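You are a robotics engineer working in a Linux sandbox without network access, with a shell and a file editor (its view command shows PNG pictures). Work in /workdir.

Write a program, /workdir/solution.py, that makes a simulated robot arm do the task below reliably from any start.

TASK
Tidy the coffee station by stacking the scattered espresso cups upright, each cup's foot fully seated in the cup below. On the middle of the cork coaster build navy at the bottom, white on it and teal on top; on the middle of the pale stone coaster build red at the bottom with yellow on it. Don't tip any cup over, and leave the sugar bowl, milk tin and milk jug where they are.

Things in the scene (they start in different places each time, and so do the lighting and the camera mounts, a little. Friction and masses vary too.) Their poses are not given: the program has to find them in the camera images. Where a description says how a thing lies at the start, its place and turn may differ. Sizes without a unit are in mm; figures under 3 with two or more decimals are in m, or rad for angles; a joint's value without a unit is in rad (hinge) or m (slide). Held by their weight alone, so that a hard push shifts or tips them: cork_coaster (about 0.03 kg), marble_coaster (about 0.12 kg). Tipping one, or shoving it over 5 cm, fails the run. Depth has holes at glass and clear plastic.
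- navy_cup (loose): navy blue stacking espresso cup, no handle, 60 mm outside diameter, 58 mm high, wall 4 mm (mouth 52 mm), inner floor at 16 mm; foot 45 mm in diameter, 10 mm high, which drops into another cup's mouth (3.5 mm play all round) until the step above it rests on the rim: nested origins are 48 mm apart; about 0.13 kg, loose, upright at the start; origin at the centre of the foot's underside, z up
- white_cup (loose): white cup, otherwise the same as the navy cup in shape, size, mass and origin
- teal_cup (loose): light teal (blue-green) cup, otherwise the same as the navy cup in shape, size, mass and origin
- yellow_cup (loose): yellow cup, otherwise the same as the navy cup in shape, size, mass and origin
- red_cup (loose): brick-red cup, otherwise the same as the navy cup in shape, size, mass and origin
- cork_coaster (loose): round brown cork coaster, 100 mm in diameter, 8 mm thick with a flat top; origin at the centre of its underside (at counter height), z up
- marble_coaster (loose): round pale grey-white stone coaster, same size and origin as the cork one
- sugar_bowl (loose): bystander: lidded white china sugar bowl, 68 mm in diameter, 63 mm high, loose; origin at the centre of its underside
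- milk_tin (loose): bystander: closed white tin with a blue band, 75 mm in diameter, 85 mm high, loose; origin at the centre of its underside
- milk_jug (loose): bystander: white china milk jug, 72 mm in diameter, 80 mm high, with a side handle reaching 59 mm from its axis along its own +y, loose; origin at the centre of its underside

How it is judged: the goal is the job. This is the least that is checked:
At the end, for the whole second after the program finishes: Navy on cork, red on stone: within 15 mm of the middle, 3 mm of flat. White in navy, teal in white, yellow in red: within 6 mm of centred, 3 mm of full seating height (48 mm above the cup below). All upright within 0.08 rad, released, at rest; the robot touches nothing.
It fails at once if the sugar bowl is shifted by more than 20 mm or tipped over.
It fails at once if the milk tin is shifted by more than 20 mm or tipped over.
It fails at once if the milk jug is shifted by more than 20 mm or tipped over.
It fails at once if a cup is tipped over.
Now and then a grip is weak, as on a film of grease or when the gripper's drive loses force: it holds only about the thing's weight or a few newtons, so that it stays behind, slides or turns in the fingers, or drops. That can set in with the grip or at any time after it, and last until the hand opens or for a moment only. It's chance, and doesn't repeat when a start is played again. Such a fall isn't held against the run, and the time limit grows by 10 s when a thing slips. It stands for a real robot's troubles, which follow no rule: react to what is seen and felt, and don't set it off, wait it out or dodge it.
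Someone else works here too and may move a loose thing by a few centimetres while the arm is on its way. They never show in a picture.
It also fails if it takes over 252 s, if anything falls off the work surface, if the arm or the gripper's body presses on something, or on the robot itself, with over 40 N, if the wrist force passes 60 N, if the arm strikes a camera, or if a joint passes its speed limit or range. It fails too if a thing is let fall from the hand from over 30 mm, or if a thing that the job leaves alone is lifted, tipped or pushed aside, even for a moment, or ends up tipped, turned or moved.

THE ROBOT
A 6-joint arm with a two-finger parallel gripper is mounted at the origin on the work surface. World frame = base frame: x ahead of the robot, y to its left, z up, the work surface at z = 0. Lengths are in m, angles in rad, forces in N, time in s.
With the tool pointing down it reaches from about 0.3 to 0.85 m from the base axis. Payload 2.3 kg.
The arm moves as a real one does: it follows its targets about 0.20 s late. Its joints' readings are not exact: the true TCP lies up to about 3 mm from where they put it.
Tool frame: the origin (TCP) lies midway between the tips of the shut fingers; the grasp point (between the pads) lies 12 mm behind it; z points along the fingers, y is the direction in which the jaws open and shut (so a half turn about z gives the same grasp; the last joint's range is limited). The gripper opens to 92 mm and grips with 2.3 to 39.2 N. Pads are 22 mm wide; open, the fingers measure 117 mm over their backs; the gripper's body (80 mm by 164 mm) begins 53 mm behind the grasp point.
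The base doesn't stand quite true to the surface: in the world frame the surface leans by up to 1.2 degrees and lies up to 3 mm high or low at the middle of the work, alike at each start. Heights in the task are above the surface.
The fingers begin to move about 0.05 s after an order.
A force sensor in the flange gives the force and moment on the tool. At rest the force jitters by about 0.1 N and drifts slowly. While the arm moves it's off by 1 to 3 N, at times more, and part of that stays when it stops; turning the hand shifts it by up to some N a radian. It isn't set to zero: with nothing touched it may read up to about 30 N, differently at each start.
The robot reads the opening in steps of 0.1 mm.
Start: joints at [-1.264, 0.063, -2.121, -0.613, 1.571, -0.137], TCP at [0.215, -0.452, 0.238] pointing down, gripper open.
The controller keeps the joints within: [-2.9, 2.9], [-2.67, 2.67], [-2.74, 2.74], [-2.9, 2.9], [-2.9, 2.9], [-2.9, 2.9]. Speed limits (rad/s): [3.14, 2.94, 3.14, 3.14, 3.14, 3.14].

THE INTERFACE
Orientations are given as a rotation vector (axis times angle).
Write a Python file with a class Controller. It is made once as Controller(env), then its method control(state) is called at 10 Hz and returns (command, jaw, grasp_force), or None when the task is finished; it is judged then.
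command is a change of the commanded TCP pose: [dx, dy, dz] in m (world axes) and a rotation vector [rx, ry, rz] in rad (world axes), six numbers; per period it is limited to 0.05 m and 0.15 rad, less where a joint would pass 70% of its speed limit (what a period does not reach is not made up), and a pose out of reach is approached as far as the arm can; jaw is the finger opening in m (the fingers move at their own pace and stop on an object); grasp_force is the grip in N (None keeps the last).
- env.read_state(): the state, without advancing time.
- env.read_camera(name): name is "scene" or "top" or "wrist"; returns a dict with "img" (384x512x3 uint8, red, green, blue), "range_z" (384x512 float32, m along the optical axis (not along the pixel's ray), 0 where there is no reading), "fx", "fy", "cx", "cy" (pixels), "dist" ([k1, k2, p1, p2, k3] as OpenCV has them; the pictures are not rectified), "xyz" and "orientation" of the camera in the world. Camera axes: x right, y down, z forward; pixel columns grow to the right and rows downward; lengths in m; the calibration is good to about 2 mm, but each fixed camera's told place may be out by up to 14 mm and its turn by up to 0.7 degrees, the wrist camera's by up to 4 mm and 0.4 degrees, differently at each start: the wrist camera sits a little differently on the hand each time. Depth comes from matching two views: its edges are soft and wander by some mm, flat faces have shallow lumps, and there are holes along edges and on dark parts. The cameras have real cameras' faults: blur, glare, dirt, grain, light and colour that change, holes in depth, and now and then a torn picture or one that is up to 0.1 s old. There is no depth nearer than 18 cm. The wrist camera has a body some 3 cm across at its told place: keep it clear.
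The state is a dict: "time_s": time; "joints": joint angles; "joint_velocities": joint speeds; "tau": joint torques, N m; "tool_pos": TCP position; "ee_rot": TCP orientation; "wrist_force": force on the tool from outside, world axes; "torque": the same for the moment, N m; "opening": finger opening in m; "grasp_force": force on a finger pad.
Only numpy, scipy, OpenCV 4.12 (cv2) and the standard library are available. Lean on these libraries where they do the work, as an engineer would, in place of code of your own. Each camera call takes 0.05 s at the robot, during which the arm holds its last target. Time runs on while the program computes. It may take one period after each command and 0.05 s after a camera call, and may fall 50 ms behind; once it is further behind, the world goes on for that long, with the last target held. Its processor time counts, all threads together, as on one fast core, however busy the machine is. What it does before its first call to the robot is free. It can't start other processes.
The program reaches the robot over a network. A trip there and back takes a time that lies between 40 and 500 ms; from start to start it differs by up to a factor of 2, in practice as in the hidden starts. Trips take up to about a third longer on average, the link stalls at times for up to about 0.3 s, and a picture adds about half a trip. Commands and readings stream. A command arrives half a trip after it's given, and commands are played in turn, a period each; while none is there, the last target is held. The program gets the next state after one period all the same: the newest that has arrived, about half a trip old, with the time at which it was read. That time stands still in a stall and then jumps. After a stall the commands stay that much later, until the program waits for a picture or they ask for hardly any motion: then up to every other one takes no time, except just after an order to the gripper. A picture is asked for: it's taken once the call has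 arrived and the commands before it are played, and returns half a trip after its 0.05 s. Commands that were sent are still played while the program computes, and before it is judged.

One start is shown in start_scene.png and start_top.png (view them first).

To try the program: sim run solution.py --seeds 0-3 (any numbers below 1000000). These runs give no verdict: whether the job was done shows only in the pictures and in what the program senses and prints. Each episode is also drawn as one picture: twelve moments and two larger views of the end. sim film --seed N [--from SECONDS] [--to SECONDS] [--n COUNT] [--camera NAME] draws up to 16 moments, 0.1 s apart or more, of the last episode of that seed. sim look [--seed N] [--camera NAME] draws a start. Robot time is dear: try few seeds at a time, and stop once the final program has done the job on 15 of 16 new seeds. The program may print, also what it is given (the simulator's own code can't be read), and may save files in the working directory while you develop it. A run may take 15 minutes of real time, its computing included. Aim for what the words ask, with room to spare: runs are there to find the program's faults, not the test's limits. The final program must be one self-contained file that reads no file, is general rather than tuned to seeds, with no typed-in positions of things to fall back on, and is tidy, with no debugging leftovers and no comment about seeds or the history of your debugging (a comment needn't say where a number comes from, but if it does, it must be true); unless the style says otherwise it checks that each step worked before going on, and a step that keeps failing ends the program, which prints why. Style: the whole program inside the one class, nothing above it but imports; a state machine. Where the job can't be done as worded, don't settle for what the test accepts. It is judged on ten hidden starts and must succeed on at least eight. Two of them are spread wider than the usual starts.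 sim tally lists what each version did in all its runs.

View /workdir/start_scene.png

View /workdir/start_top.png

```bash
cd /workdir; ls -la; sim --help; sim run --help; sim film --help; sim look --help; nproc; python3 -c "import numpy,scipy,cv2;print(numpy.__version__,scipy.__version__,cv2.__version__)"
```

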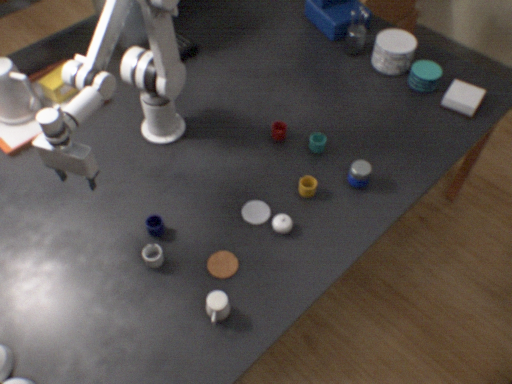

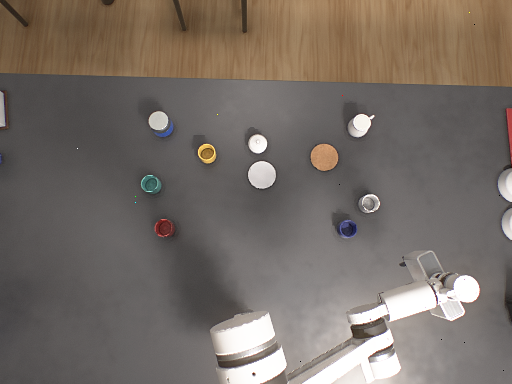

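```text
total 552
drwxr-xr-x  3 agent agent   4096 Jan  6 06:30 .
drwxr-xr-x 23 root  root    4096 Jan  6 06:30 ..
drwxr-xr-x  2 agent agent   4096 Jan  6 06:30 pics
-rw-r--r--  1 agent agent 318443 Jan  1  1970 start_scene.png
-rw-r--r--  1 agent agent 232418 Jan  1  1970 start_top.png
usage: sim [-h] {run,look,film,tally} ...

positional arguments:
  {run,look,film,tally}

options:
  -h, --help            show this help message and exit
usage: sim run [-h] [--seeds SEEDS] [--film] program

positional arguments:
  program

options:
  -h, --help     show this help message and exit
  --seeds SEEDS
  --film
usage: sim film [-h] [--seed SEED] [--from START] [--to STOP] [--n N]
                [--camera CAMERA]

options:
  -h, --help       show this help message and exit
  --seed SEED
  --from START
  --to STOP
  --n N
  --camera CAMERA
usage: sim look [-h] [--seed SEED] [--camera CAMERA]

options:
  -h, --help       show this help message and exit
  --seed SEED
  --camera CAMERA
4
2.3.5 1.16.1 4.12.0
```

```bash
cd /workdir; mkdir -p dev data; cat > dev/probe.py <<'E'
import numpy as np, pickle, time, os
from scipy.spatial.transform import Rotation as R
class Controller:
    def __init__(s, env):
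        s.env=env; s.k=0; s.out={}
    def control(s, st):
        s.k+=1
        if s.k==1:
            print(st)
            for n in ('scene','top','wrist'):
                c=s.env.read_camera(n); s.out[n]=c
                print(n,{k:v for k,v in c.items() if k not in('img','range_z')}, s.env.read_state()['time_s'])
            s.out['st']=st
            pickle.dump(s.out,open('data/p_%d.pkl'%len(os.listdir('data')),'wb'))
        if s.k>2: return None
        return np.zeros(6),0.09,None
E
sim run dev/probe.py --seeds 0-5; ls data pics
```

```text
seed 0: ran (2.9 s)
  peaks (forces smoothed over 0.04 s; joint_speed as a share of its limit): {'wrist_N': 0.02, 'joint_speed': 0.0}
  printed:
    {'time_s': 0.0, 'joints': array([-1.2640052 ,  0.06341046, -2.1207759 , -0.61256079,  1.57080501,
           -0.13701916]), 'joint_velocities': array([ 0.00077967, -0.00047265, -0.00117159, -0.00094709, -0.00173948,
           -0.00012944]), 'tau': array([-5.70669882e-02, -1.84997543e+01,  1.56581326e+01, -3.69194963e+00,
           -1.20159628e-02,  1.63109660e-03]), 'tool_pos': array([ 0.21463893, -0.45137244,  0.23827697]), 'ee_rot': array([-2.65542751e+00,  1.67776880e+00,  9.86866569e-04]), 'wrist_force': array([  3.64416515,   6.36223719, -10.61580294]), 'torque': array([ 0.20202794, -0.02480756,  0.05552083]), 'grasp_force': 0.0, 'opening': 0.09177}
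    scene {'fx': 488.0, 'fy': 488.0, 'cx': 255.58, 'cy': 200.78, 'dist': array([0.0198, 0.    , 0.    , 0.    , 0.    ]), 'xyz': array([ 1.20323686, -0.71218359,  1.45521359]), 'orientation': array([-2.38409424, -0.94970819,  0.28873074])} 0.2667
    top {'fx': 391.672, 'fy': 391.672, 'cx': 253.02800000000002, 'cy': 173.652, 'dist': array([0., 0., 0., 0., 0.]), 'xyz': array([ 0.28770969, -0.00592629,  1.34646165]), 'orientation': array([-2.10515954,  2.12997006, -0.23719235])} 0.7083
    wrist {'fx': 344.15999999999997, 'fy': 342.70933333333335, 'cx': 255.5, 'cy': 191.5, 'dist': array([-0.08833,  0.055  ,  0.     ,  0.     ,  0.     ]), 'xyz': array([ 0.2345199 , -0.52905883,  0.39028464]), 'orientation': array([ 0.6716695 , -2.96926836, -0.44117612])} 1.1417
seed 1: ran (3.33 s)
  peaks (forces smoothed over 0.04 s; joint_speed as a share of its limit): {'wrist_N': 0.02, 'joint_speed': 0.0}
  printed:
    {'time_s': 0.0, 'joints': array([-1.26399617,  0.06341874, -2.12078851, -0.61256979,  1.57080757,
           -0.13699525]), 'joint_velocities': array([-0.00036446,  0.00033388, -0.00092756, -0.00032736,  0.00144427,
            0.00131419]), 'tau': array([-5.60975385e-02, -1.85056165e+01,  1.56603452e+01, -3.69128572e+00,
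           -7.07586256e-03,  4.00598340e-03]), 'tool_pos': array([ 0.21464251, -0.45136705,  0.23826882]), 'ee_rot': array([-2.65540691e+00,  1.67778341e+00,  9.98569417e-04]), 'wrist_force': array([ 0.77011586, -6.52293538, -2.74977564]), 'torque': array([0.02213742, 0.00946323, 0.00016519]), 'grasp_force': 0.0, 'opening': 0.09177}
    scene {'fx': 488.0, 'fy': 488.0, 'cx': 255.58, 'cy': 200.78, 'dist': array([0.0198, 0.    , 0.    , 0.    , 0.    ]), 'xyz': array([ 1.21017418, -0.7318418 ,  1.40952099]), 'orientation': array([-2.36959754, -0.93502033,  0.28290227])} 0.3583
    top {'fx': 391.672, 'fy': 391.672, 'cx': 253.02800000000002, 'cy': 173.652, 'dist': array([0., 0., 0., 0., 0.]), 'xyz': array([0.26009478, 0.00784882, 1.36058606]), 'orientation': array([-2.06707938,  2.14785138, -0.23086224])} 0.9333
    wrist {'fx': 344.15999999999997, 'fy': 342.70933333333335, 'cx': 255.5, 'cy': 191.5, 'dist': array([-0.08833,  0.055  ,  0.     ,  0.     ,  0.     ]), 'xyz': array([ 0.23451939, -0.52905933,  0.3902917 ]), 'orientation': array([ 0.67166951, -2.96926839, -0.441176  ])} 1.4667
seed 2: ran (3.78 s)
  peaks (forces smoothed over 0.04 s; joint_speed as a share of its limit): {'wrist_N': 0.02, 'joint_speed': 0.0}
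  printed:
    {'time_s': 0.0, 'joints': array([-1.263984  ,  0.06341905, -2.12078269, -0.61256163,  1.57079773,
           -0.136988  ]), 'joint_velocities': array([-0.00057078, -0.00069911,  0.00153739,  0.00033845,  0.00064259,
           -0.001346  ]), 'tau': array([-5.70509283e-02, -1.85095572e+01,  1.56579579e+01, -3.69203875e+00,
           -1.16103143e-02, -3.37738861e-03]), 'tool_pos': array([ 0.21464609, -0.45136561,  0.23826969]), 'ee_rot': array([-2.65541595e+00,  1.67777998e+00,  1.01171516e-03]), 'wrist_force': array([-0.27820316, -2.10939196, -9.23198251]), 'torque': array([ 0.06410559, -0.13397225,  0.03007087]), 'grasp_force': 0.0, 'opening': 0.09177}
    scene {'fx': 488.0, 'fy': 488.0, 'cx': 255.58, 'cy': 200.78, 'dist': array([0.0198, 0.    , 0.    , 0.    , 0.    ]), 'xyz': array([ 1.22031093, -0.6998611 ,  1.43314497]), 'orientation': array([-2.3927496 , -0.94564115,  0.29963278])} 0.4417
    top {'fx': 391.672, 'fy': 391.672, 'cx': 253.02800000000002, 'cy': 173.652, 'dist': array([0., 0., 0., 0., 0.]), 'xyz': array([0.27832437, 0.0211595 , 1.37493897]), 'orientation': array([-2.13936229,  2.1044748 , -0.26611236])} 1.15
    wrist {'fx': 344.15999999999997, 'fy': 342.70933333333335, 'cx': 255.5, 'cy': 191.5, 'dist': array([-0.08833,  0.055  ,  0.     ,  0.     ,  0.     ]), 'xyz': array([ 0.23451271, -0.52905361,  0.39030158]), 'orientation': array([ 0.67166991, -2.96926852, -0.44117603])} 1.8333
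seed 3: ran (3.24 s)
  peaks (forces smoothed over 0.04 s; joint_speed as a share of its limit): {'wrist_N': 0.02, 'joint_speed': 0.0}
  printed:
    {'time_s': 0.0, 'joints': array([-1.26399277,  0.06341742, -2.12079172, -0.61256266,  1.57081973,
           -0.13700001]), 'joint_velocities': array([-0.00084325,  0.00086888,  0.00066634,  0.00066779, -0.00068677,
           -0.00095747]), 'tau': array([-6.07926099e-02, -1.85161779e+01,  1.56569507e+01, -3.68702326e+00,
           -9.50072094e-03, -7.98216153e-04]), 'tool_pos': array([ 0.21464575, -0.45136282,  0.23826645]), 'ee_rot': array([-2.65540097e+00,  1.67776451e+00,  9.97084510e-04]), 'wrist_force': array([3.14214388, 0.29607931, 0.89642253]), 'torque': array([-0.01117557, -0.04053698,  0.03183948]), 'grasp_force': 0.0, 'opening': 0.09177}
    scene {'fx': 488.0, 'fy': 488.0, 'cx': 255.58, 'cy': 200.78, 'dist': array([0.0198, 0.    , 0.    , 0.    , 0.    ]), 'xyz': array([ 1.22210874, -0.71347033,  1.4351986 ]), 'orientation': array([-2.39198663, -0.96049816,  0.29527645])} 0.35
    top {'fx': 391.672, 'fy': 391.672, 'cx': 253.02800000000002, 'cy': 173.652, 'dist': array([0., 0., 0., 0., 0.]), 'xyz': array([0.2904319 , 0.00485188, 1.37454848]), 'orientation': array([-2.15461088,  2.10240296, -0.21042079])} 0.8667
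    wrist {'fx': 344.15999999999997, 'fy': 342.70933333333335, 'cx': 255.5, 'cy': 191.5, 'dist': array([-0.08833,  0.055  ,  0.     ,  0.     ,  0.     ]), 'xyz': array([ 0.23451726, -0.52905673,  0.39028902]), 'orientation': array([ 0.67166949, -2.96926843, -0.44117552])} 1.3917
seed 4: ran (3.4 s)
  peaks (forces smoothed over 0.04 s; joint_speed as a share of its limit): {'wrist_N': 0.02, 'joint_speed': 0.0}
  printed:
    {'time_s': 0.0, 'joints': array([-1.26399404,  0.06341912, -2.12078525, -0.61255541,  1.57080945,
           -0.13700063]), 'joint_velocities': array([-2.28502700e-04,  4.34008941e-04,  1.46721083e-05, -9.97014270e-04,
           -1.12355753e-03,  2.64121618e-04]), 'tau': array([-5.78305718e-02, -1.85130258e+01,  1.56569307e+01, -3.69026591e+00,
           -1.56083620e-02, -2.60348948e-03]), 'tool_pos': array([ 0.2146433 , -0.45136469,  0.23826714]), 'ee_rot': array([-2.65540572e+00,  1.67776871e+00,  1.01045564e-03]), 'wrist_force': array([-8.17019307, -0.9641701 , -2.30993671]), 'torque': array([-0.04065327,  0.22260703,  0.06659322]), 'grasp_force': 0.0, 'opening': 0.09177}
    scene {'fx': 488.0, 'fy': 488.0, 'cx': 255.58, 'cy': 200.78, 'dist': array([0.0198, 0.    , 0.    , 0.    , 0.    ]), 'xyz': array([ 1.21873112, -0.69073218,  1.44135053]), 'orientation': array([-2.37229342, -0.95943945,  0.31474204])} 0.4
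    top {'fx': 391.672, 'fy': 391.672, 'cx': 253.02800000000002, 'cy': 173.652, 'dist': array([0., 0., 0., 0., 0.]), 'xyz': array([ 0.26279138, -0.00641554,  1.36069933]), 'orientation': array([-2.19074333,  2.02682034, -0.23757966])} 0.9667
    wrist {'fx': 344.15999999999997, 'fy': 342.70933333333335, 'cx': 255.5, 'cy': 191.5, 'dist': array([-0.08833,  0.055  ,  0.     ,  0.     ,  0.     ]), 'xyz': array([ 0.23452168, -0.52906175,  0.39029176]), 'orientation': array([ 0.6716694 , -2.96926816, -0.44117601])} 1.5417
seed 5: ran (2.96 s)
  peaks (forces smoothed over 0.04 s; joint_speed as a share of its limit): {'wrist_N': 0.02, 'joint_speed': 0.0}
  printed:
    {'time_s': 0.0, 'joints': array([-1.26399209,  0.06340954, -2.1207876 , -0.61257644,  1.57081117,
           -0.13701199]), 'joint_velocities': array([ 0.0004019 ,  0.00178835, -0.00032134, -0.0017352 ,  0.00014999,
           -0.00015545]), 'tau': array([-5.73883723e-02, -1.85212194e+01,  1.56524529e+01, -3.68820541e+00,
           -1.68082283e-02,  1.92419160e-03]), 'tool_pos': array([ 0.21464577, -0.45136803,  0.23827521]), 'ee_rot': array([-2.65543118e+00,  1.67776008e+00,  9.74785835e-04]), 'wrist_force': array([ 1.18888484, -7.38611408, -1.54075453]), 'torque': array([-0.52037144, -0.04637653, -0.19071281]), 'grasp_force': 0.0, 'opening': 0.09177}
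    scene {'fx': 488.0, 'fy': 488.0, 'cx': 255.58, 'cy': 200.78, 'dist': array([0.0198, 0.    , 0.    , 0.    , 0.    ]), 'xyz': array([ 1.21364419, -0.71955104,  1.438004  ]), 'orientation': array([-2.38102859, -0.9638743 ,  0.28583013])} 0.3083
    top {'fx': 391.672, 'fy': 391.672, 'cx': 253.02800000000002, 'cy': 173.652, 'dist': array([0., 0., 0., 0., 0.]), 'xyz': array([0.27435141, 0.01695374, 1.35059678]), 'orientation': array([-2.10418582,  2.14451469, -0.25119934])} 0.725
    wrist {'fx': 344.15999999999997, 'fy': 342.70933333333335, 'cx': 255.5, 'cy': 191.5, 'dist': array([-0.08833,  0.055  ,  0.     ,  0.     ,  0.     ]), 'xyz': array([ 0.23451256, -0.52905301,  0.39029695]), 'orientation': array([ 0.67166939, -2.96926856, -0.44117582])} 1.175
seed 0 drawn, picture: /workdir/pics/film_6_0.png
seed 1 drawn, picture: /workdir/pics/film_6_1.png
seed 2 drawn, picture: /workdir/pics/film_6_2.png
seed 3 drawn, picture: /workdir/pics/film_6_3.png
seed 4 drawn, picture: /workdir/pics/film_6_4.png
seed 5 drawn, picture: /workdir/pics/film_6_5.png
6 run
data:
p_0.pkl
p_1.pkl
p_2.pkl
p_3.pkl
p_4.pkl
p_5.pkl

pics:
film_6_0.png
film_6_1.png
film_6_2.png
film_6_3.png
film_6_4.png
film_6_5.png
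```

```bash
cd /workdir; cat > dev/v.py <<'E'
import pickle,numpy as np,cv2
from scipy.spatial.transform import Rotation as R
D=[pickle.load(open(f'data/p_{i}.pkl','rb')) for i in range(6)]
im=[d['top']['img'][...,::-1] for d in D]
cv2.imwrite('pics/tops.png',np.vstack([np.hstack(im[:3]),np.hstack(im[3:])]))
d=D[0]
def dv(c,lo,hi):
    z=c['range_z'];v=cv2.applyColorMap(np.clip((z-lo)/(hi-lo)*255,0,255).astype('u1'),cv2.COLORMAP_TURBO);v[z==0]=0;return v
cv2.imwrite('pics/d.png',np.vstack([np.hstack([d[n]['img'][...,::-1] for n in('scene','top','wrist')]),np.hstack([dv(d['scene'],1.2,2.4),dv(d['top'],1.2,1.6),dv(d['wrist'],.15,.6)])]))
st=d['st'];Rt=R.from_rotvec(st['ee_rot']);c=d['wrist']
print(Rt.as_matrix(),Rt.inv().apply(c['xyz']-st['tool_pos']),(Rt.inv()*R.from_rotvec(c['orientation'])).as_matrix())
E
python3 dev/v.py
```

View /workdir/pics/tops.png

View /workdir/pics/d.png

View /workdir/pics/film_6_0.png

```text
[[ 4.29377557e-01 -9.03125051e-01 -2.34448778e-04]
 [-9.03124692e-01 -4.29377599e-01  8.17524236e-04]
 [-8.38993671e-04 -1.39290079e-04 -9.99999638e-01]] [ 0.07857213  0.01539239 -0.15209069] [[ 1.21372534e-03 -9.57003903e-01 -2.90072504e-01]
 [ 9.99998976e-01  9.41754858e-04  1.07718248e-03]
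 [-7.57690647e-04 -2.90073514e-01  9.57004066e-01]]
```

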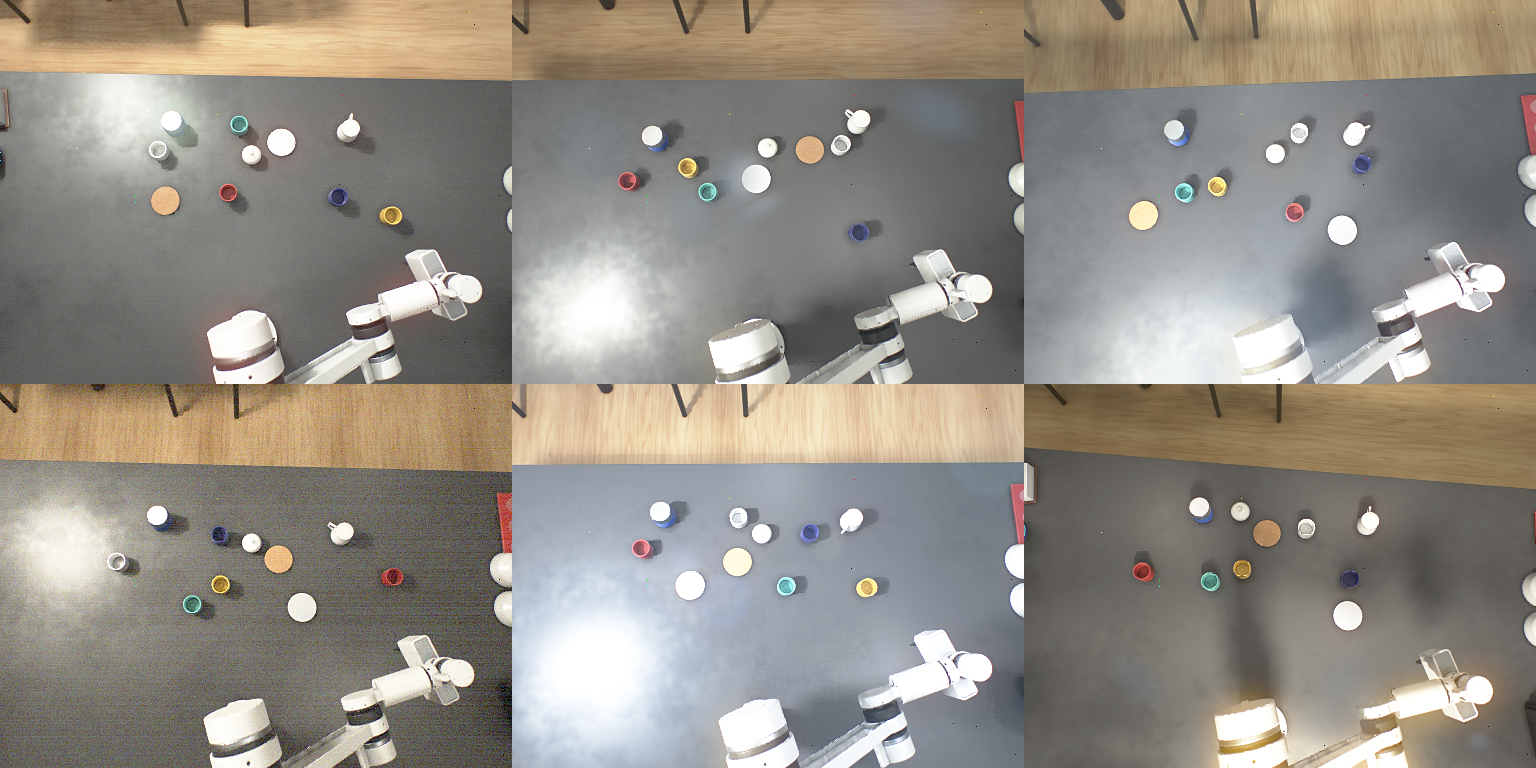

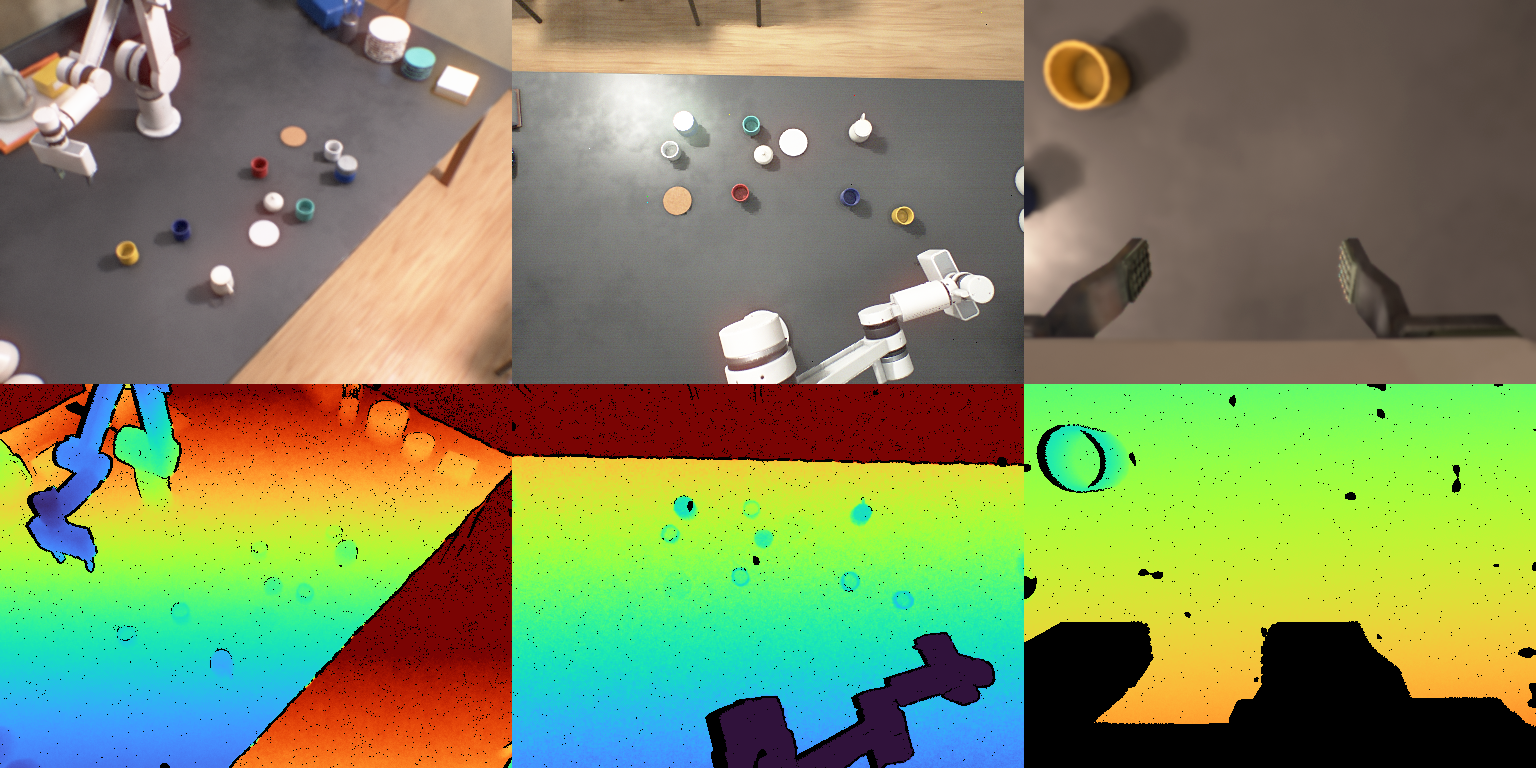

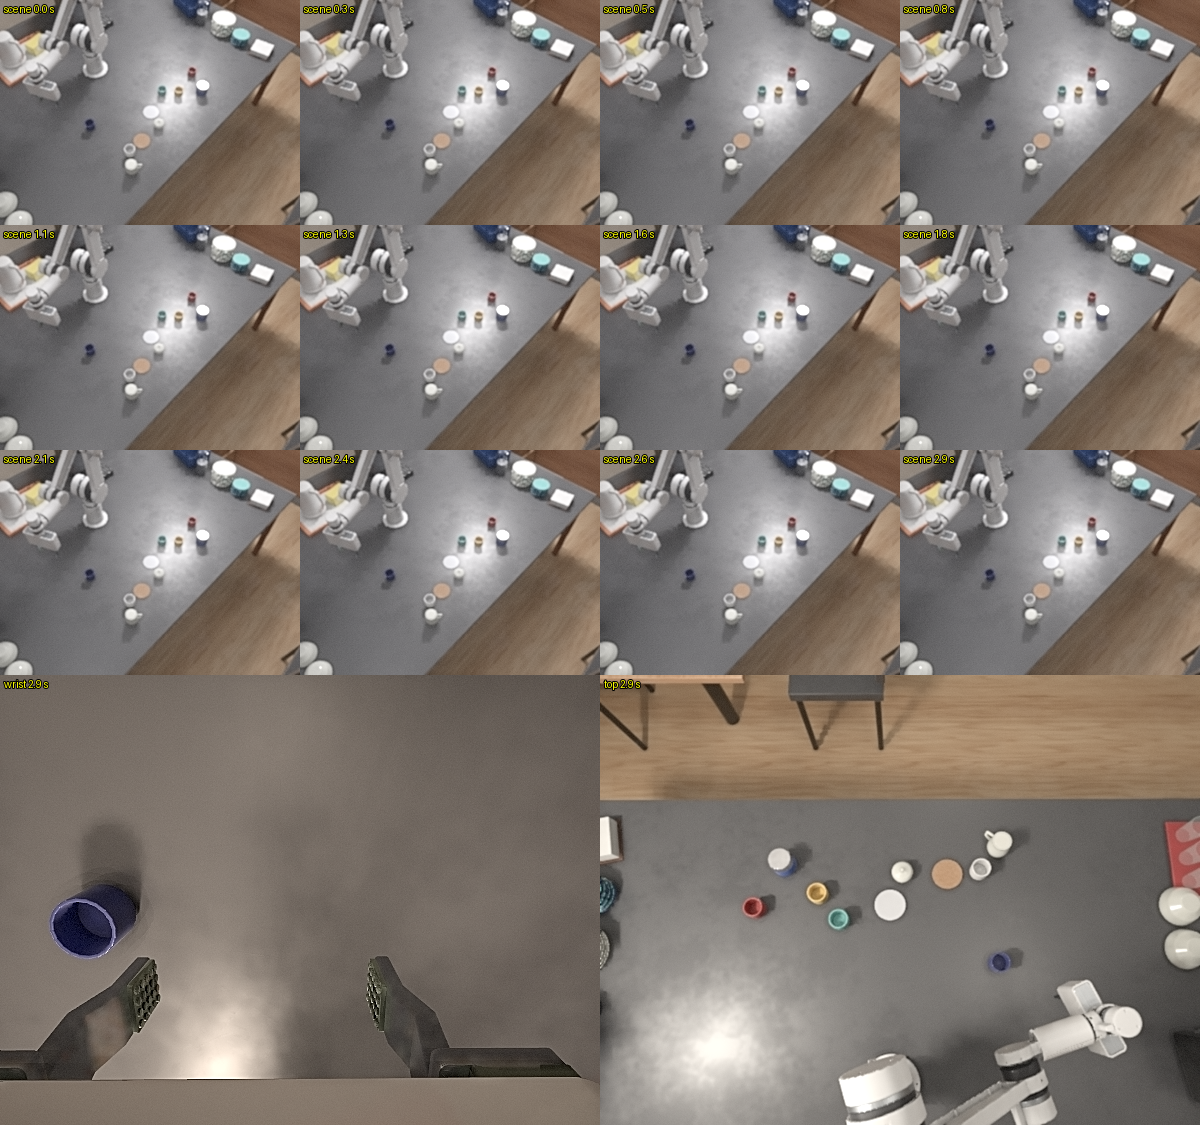

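```bash
cd /workdir; cat > dev/probe2.py <<'E'
import numpy as np, pickle, time, os
from scipy.spatial.transform import Rotation as R
def down(yaw): return R.from_euler('z',yaw)*R.from_euler('x',np.pi)
class Controller:
    def __init__(s, env):
        s.env=env; s.out=[]; s.log=[]; s.g=s.run(); s.st=None
    def move(s,p,r,v=0.3):
        p0,r0=s.p.copy(),s.r; w=(r*r0.inv()).as_rotvec()
        n=int(np.ceil(max(1.5*np.linalg.norm(p-p0)/v,1.5*np.linalg.norm(w)/1.0,.3)*10))
        f=lambda u:u*u*(3-2*u)
        for i in range(n):
            d=f((i+1)/n)-f(i/n); s.p=s.p+d*(p-p0); yield np.r_[d*(p-p0),d*w]
        s.r=r
        for i in range(12): yield np.zeros(6)
        print(np.round(p,3),'err',np.round((s.st['tool_pos']-p)*1e3,2),np.round((R.from_rotvec(s.st['ee_rot'])*r.inv()).as_rotvec(),4),np.round(s.st['joints'],2),np.round(s.st['wrist_force'],1))
    def run(s):
        s.p=s.st['tool_pos'].copy(); s.r=R.from_rotvec(s.st['ee_rot'])
        s.out.append(s.env.read_camera('top'))
        for az in (-.7,-.25,.25,.7):
            yield from s.move(np.array([.46*np.cos(az),.46*np.sin(az),.33]),down(az))
            s.out.append(s.env.read_camera('wrist'))
        for rr,z in((.28,.3),(.25,.2),(.8,.25),(.85,.2)):
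            yield from s.move(np.array([rr,0,z]),down(0))
        pickle.dump((s.out,s.log),open('data/s_%d.pkl'%(abs(s.out[0]['xyz'][0])*1e5),'wb'))
    def control(s, st):
        s.st=st
        c=next(s.g,None)
        if c is None: return None
        s.log.append((st,s.p.copy()))
        return c,0.092,None
E
sim run dev/probe2.py --seeds 1,4 ; ls data
cat > dev/geo.py <<'E'
import numpy as np,cv2
from scipy.spatial.transform import Rotation as R
def cloud(c):
    K=np.array([[c['fx'],0,c['cx']],[0,c['fy'],c['cy']],[0,0,1]])
    u,v=np.meshgrid(np.arange(512.),np.arange(384.))
    r=cv2.undistortPoints(np.dstack([u,v]).reshape(-1,1,2),K,c['dist']).reshape(384,512,2)
    P=np.dstack([r,np.ones((384,512))])*c['range_z'][...,None]
    return P@R.from_rotvec(c['orientation']).as_matrix().T+c['xyz'],c['range_z']>0
def plane(P,ok):
    p=P[ok&(abs(P[...,2])<.05)&(P[...,0]>.1)&(P[...,0]<.8)][::7];A=np.c_[p[:,:2],np.ones(len(p))];m=np.ones(len(p),bool)
    for t in(.02,.01,.005,.004,.004):
        k=np.linalg.lstsq(A[m],p[m,2],rcond=None)[0];e=p[:,2]-A@k;m=abs(e)<t
    return k,e[m].std()
def hv(c,lo=-.01,hi=.09):
    P,ok=cloud(c);k,s=plane(P,ok);print(np.round(k,4),round(s,4),round(k@[.55,0,1],4));h=P[...,2]-P[...,:2]@k[:2]-k[2]
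    v=cv2.applyColorMap(np.clip((h-lo)/(hi-lo)*255,0,255).astype('u1'),cv2.COLORMAP_TURBO);v[~ok]=0;return v
E
cat > dev/v2.py <<'E'
import pickle,glob
from geo import *
rows=[]
for f in sorted(glob.glob('data/s_*')):
    o,log=pickle.load(open(f,'rb'))
    rows+= [np.hstack([c['img'][...,::-1] for c in o[:4]]),np.hstack([hv(c) for c in o[:4]])]
    for st,p in log[:32]: print(round(st['time_s'],2),np.round((st['tool_pos']-p)*1e3,1),np.round(st['wrist_force'],1))
cv2.imwrite('pics/d.png',np.vstack(rows))
E
python3 dev/v2.py
```

View /workdir/pics/d.png

```text
seed 1: ran (24.02 s)
  peaks (forces smoothed over 0.04 s; joint_speed as a share of its limit): {'wrist_N': 0.77, 'joint_speed': 0.33}
  printed:
    [ 0.352 -0.296  0.33 ] err [-0.04 -0.21  0.18] [-0.0006 -0.0005 -0.0002] [-0.85 -0.17 -2.02 -0.28  1.57 -0.15] [ 1.6 -4.2 -3.4]
    [ 0.446 -0.114  0.33 ] err [-0.03 -0.26  0.16] [-0.0002 -0.0006 -0.0002] [-0.4  -0.17 -2.02 -0.28  1.57 -0.15] [ 2.6 -2.1 -2.2]
    [0.446 0.114 0.33 ] err [ 0.04 -0.28  0.18] [ 0.0001 -0.0007 -0.0002] [ 0.1  -0.17 -2.02 -0.28  1.57 -0.15] [ 2.  -0.2 -2.5]
    [0.352 0.296 0.33 ] err [ 0.09 -0.28  0.17] [ 0.0004 -0.0006 -0.0002] [ 0.55 -0.17 -2.02 -0.28  1.57 -0.15] [ 1.7  1.3 -2.9]
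    [0.28 0.   0.3 ] err [ 0.02 -0.1   0.1 ] [-0.0001 -0.0006  0.0002] [-0.25 -0.78 -2.4  -0.05  1.57 -0.25] [ 2.4 -0.2 -2.9]
    [0.25 0.   0.2 ] err [ 0.16 -0.18  0.36] [-0.0001 -0.001   0.    ] [-0.28 -0.84 -2.73 -0.32  1.57 -0.28] [ 2.8 -0.8 -2.2]
    [0.8  0.   0.25] err [-0.   -0.14  0.53] [ 0.     -0.0011 -0.    ] [-0.09  0.83 -0.91 -0.17  1.57 -0.09] [ 2.9 -1.8 -2.6]
    [0.85 0.   0.2 ] err [-0.   -0.17  0.89] [-0.0002 -0.0013  0.    ] [-0.08  1.05 -0.63 -0.12  1.57 -0.08] [ 2.9 -1.1 -2.5]
seed 4: ran (24.07 s)
  peaks (forces smoothed over 0.04 s; joint_speed as a share of its limit): {'wrist_N': 0.77, 'joint_speed': 0.33}
  printed:
    [ 0.352 -0.296  0.33 ] err [-0.05 -0.21  0.21] [-0.0006 -0.0005 -0.0002] [-0.85 -0.17 -2.02 -0.28  1.57 -0.15] [-7.1 -1.1 -2.1]
    [ 0.446 -0.114  0.33 ] err [-0.08 -0.34  0.16] [-0.0002 -0.0006 -0.0005] [-0.4  -0.17 -2.02 -0.28  1.57 -0.15] [-4.8 -2.3 -2.4]
    [0.446 0.114 0.33 ] err [ 0.03 -0.31  0.18] [ 0.0001 -0.0007 -0.0003] [ 0.1  -0.17 -2.02 -0.28  1.57 -0.15] [-2.7 -2.  -2.5]
    [0.352 0.296 0.33 ] err [ 0.08 -0.27  0.18] [ 0.0004 -0.0006 -0.0002] [ 0.55 -0.17 -2.02 -0.28  1.57 -0.15] [-2.1 -0.8 -1.9]
    [0.28 0.   0.3 ] err [ 0.02 -0.08  0.18] [-0.0002 -0.0008  0.0003] [-0.25 -0.78 -2.4  -0.05  1.57 -0.25] [-3.6 -1.8 -2. ]
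    [0.25 0.   0.2 ] err [ 0.17 -0.19  0.4 ] [-0.0002 -0.001   0.    ] [-0.28 -0.84 -2.73 -0.32  1.57 -0.28] [-3.6 -1.8 -2.2]
    [0.8  0.   0.25] err [-0.01 -0.14  0.52] [ 0.     -0.0012 -0.    ] [-0.09  0.83 -0.91 -0.17  1.57 -0.09] [-4.  -2.1 -2.6]
    [0.85 0.   0.2 ] err [ 0.01 -0.15  0.96] [-0.0001 -0.0014  0.    ] [-0.08  1.05 -0.63 -0.12  1.57 -0.08] [-3.5 -1.7 -2. ]
seed 1 drawn, picture: /workdir/pics/film_8_1.png
seed 4 drawn, picture: /workdir/pics/film_8_4.png
2 run
p_0.pkl
p_1.pkl
p_2.pkl
p_3.pkl
p_4.pkl
p_5.pkl
s_26009.pkl
s_26279.pkl
[ 0.0114 -0.0026 -0.009 ] 0.0022 -0.0027
[ 0.0142 -0.0062 -0.0054] 0.0011 0.0024
[ 0.0115 -0.0073 -0.0053] 0.0011 0.001
[ 0.0095 -0.0096 -0.0054] 0.0011 -0.0002
0.0 [-2.7 -3.1 -1.8] [ 0.8 -6.5 -2.7]
0.47 [-10.2 -11.5  -6.8] [ 0.8 -6.3 -2.6]
0.57 [-21.4 -24.3 -14.3] [ 1.  -6.5 -2.6]
0.68 [-35.5 -40.3 -23.6] [ 0.8 -6.6 -2.9]
0.78 [-51.6 -58.4 -34.4] [ 1.  -6.6 -2.9]
0.89 [-68.1 -77.4 -45.1] [ 0.7 -6.5 -2.9]
0.97 [-82.7 -94.1 -54.9] [ 1.  -6.5 -3.1]
1.08 [ -92.  -105.1  -60.9] [ 0.1 -6.5 -2.4]
1.18 [ -97.3 -110.8  -64.7] [-0.4 -6.1 -4.2]
1.27 [ -97.3 -111.   -64.6] [ 1.1 -5.9 -2.4]
1.38 [ -88.4 -100.   -59.4] [ 2.5 -5.2 -2.2]
1.47 [-77.9 -88.1 -52.4] [ 2.2 -5.  -4.1]
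1.58 [-58.5 -66.7 -39. ] [ 1.3 -4.3 -4.2]
1.67 [-45.  -51.6 -29.7] [ 0.5 -4.1 -3.3]
1.75 [-32.6 -37.4 -21.2] [ 1.4 -4.8 -3.6]
1.89 [-15.  -17.3  -9.2] [ 2.  -5.  -1.7]
1.98 [-7.8 -9.  -4.2] [ 2.4 -3.9 -2.4]
2.08 [-2.6 -3.2 -1. ] [ 2.7 -4.  -3.3]
2.19 [-1.1 -1.1 -0.5] [ 2.1 -4.5 -3.5]
2.28 [-0.8 -0.6 -0.4] [ 2.4 -4.5 -3.1]
2.38 [-0.6 -0.5 -0.2] [ 2.2 -4.3 -3.3]
2.49 [-0.4 -0.4  0.1] [ 1.9 -4.  -3.3]
2.58 [-0.2 -0.3  0.2] [ 1.9 -4.1 -3.3]
2.67 [-0.1 -0.2  0.2] [ 2.  -4.3 -3.4]
2.77 [-2.2 -4.5  0.2] [ 1.6 -4.2 -3.4]
3.48 [ -8.1 -16.1   0.2] [ 1.8 -4.2 -3.4]
3.58 [-17.1 -33.5   0.2] [ 1.8 -4.2 -3.3]
3.67 [-28.2 -55.    0.2] [ 1.6 -3.9 -3.4]
3.77 [-40.5 -79.    0.2] [ 1.5 -4.  -3.6]
3.88 [ -52.8 -103.4    0.2] [ 1.4 -4.1 -3.3]
3.98 [ -62.6 -123.6    0.5] [ 1.3 -4.8 -3. ]
4.08 [ -69.1 -136.6    0.6] [ 2.  -4.  -3.3]
[ 0.0112 -0.0115 -0.0175] 0.0022 -0.0113
[ 0.0138 -0.0062 -0.0084] 0.0011 -0.0008
[ 0.0112 -0.0073 -0.0084] 0.0011 -0.0023
[ 0.0092 -0.0098 -0.0085] 0.0012 -0.0034
0.0 [-2.7 -3.1 -1.8] [-8.2 -1.  -2.3]
0.51 [-10.2 -11.5  -6.8] [-8.1 -0.9 -2.2]
0.57 [-21.4 -24.3 -14.3] [-8.5 -0.9 -2.5]
0.71 [-35.5 -40.3 -23.7] [-8.4 -0.3 -2.5]
0.8 [-51.6 -58.4 -34.4] [-8.1 -0.8 -2.3]
0.9 [-68.4 -77.6 -45.4] [-7.2 -0.4 -2.9]
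0.97 [-84.2 -95.7 -55.9] [-7.7 -0.6 -2.8]
1.09 [ -94.2 -107.6  -62.3] [-7.3 -0.8 -1.1]
1.19 [-100.1 -114.1  -66.4] [-8.2 -0.6 -3.3]
1.28 [-101.1 -115.1  -67.4] [-8.1 -0.7 -2.3]
1.41 [ -91.2 -103.2  -61.4] [-6.3 -1.5 -3.3]
1.5 [-79.3 -89.7 -53.5] [-6.2 -1.8 -4.8]
1.59 [-64.1 -72.9 -42.9] [-7.6 -1.9 -2.6]
1.67 [-51.7 -59.  -34.4] [-7.9 -0.6 -1.4]
1.8 [-31.4 -36.1 -20.5] [-6.4 -2.2 -2.5]
1.91 [-17.7 -20.4 -11.1] [-6.  -1.3 -2.6]
1.98 [-10.4 -11.9  -6.1] [-5.2 -1.1 -1.8]
2.08 [-4.1 -4.8 -1.9] [-5.8 -1.6 -1.8]
2.2 [-1.3 -1.5 -0.6] [-6.8 -1.2 -1.9]
2.3 [-0.9 -0.7 -0.5] [-7.5 -1.3 -2.6]
2.38 [-0.7 -0.5 -0.4] [-7.1 -1.6 -2.1]
2.48 [-0.5 -0.4 -0.1] [-7.3 -1.7 -2.3]
2.6 [-0.2 -0.3  0.1] [-7.4 -1.  -2.4]
2.71 [-0.1 -0.3  0.2] [-7.1 -1.3 -2.2]
2.81 [-2.2 -4.5  0.2] [-7.1 -1.1 -2.1]
3.49 [ -8.1 -16.1   0.1] [-6.9 -1.4 -2.2]
3.59 [-17.1 -33.5   0.1] [-6.8 -1.5 -2.2]
3.67 [-28.2 -55.    0.2] [-6.8 -1.3 -2. ]
3.77 [-40.5 -79.    0.2] [-7.  -1.4 -1.8]
3.88 [-5.290e+01 -1.035e+02  1.000e-01] [-7.2 -1.5 -2.8]
3.97 [ -64.  -125.7    0.2] [-7.  -2.7 -2.8]
3.97 [ -75.1 -147.2    0.2] [-7.  -2.7 -2.8]
```

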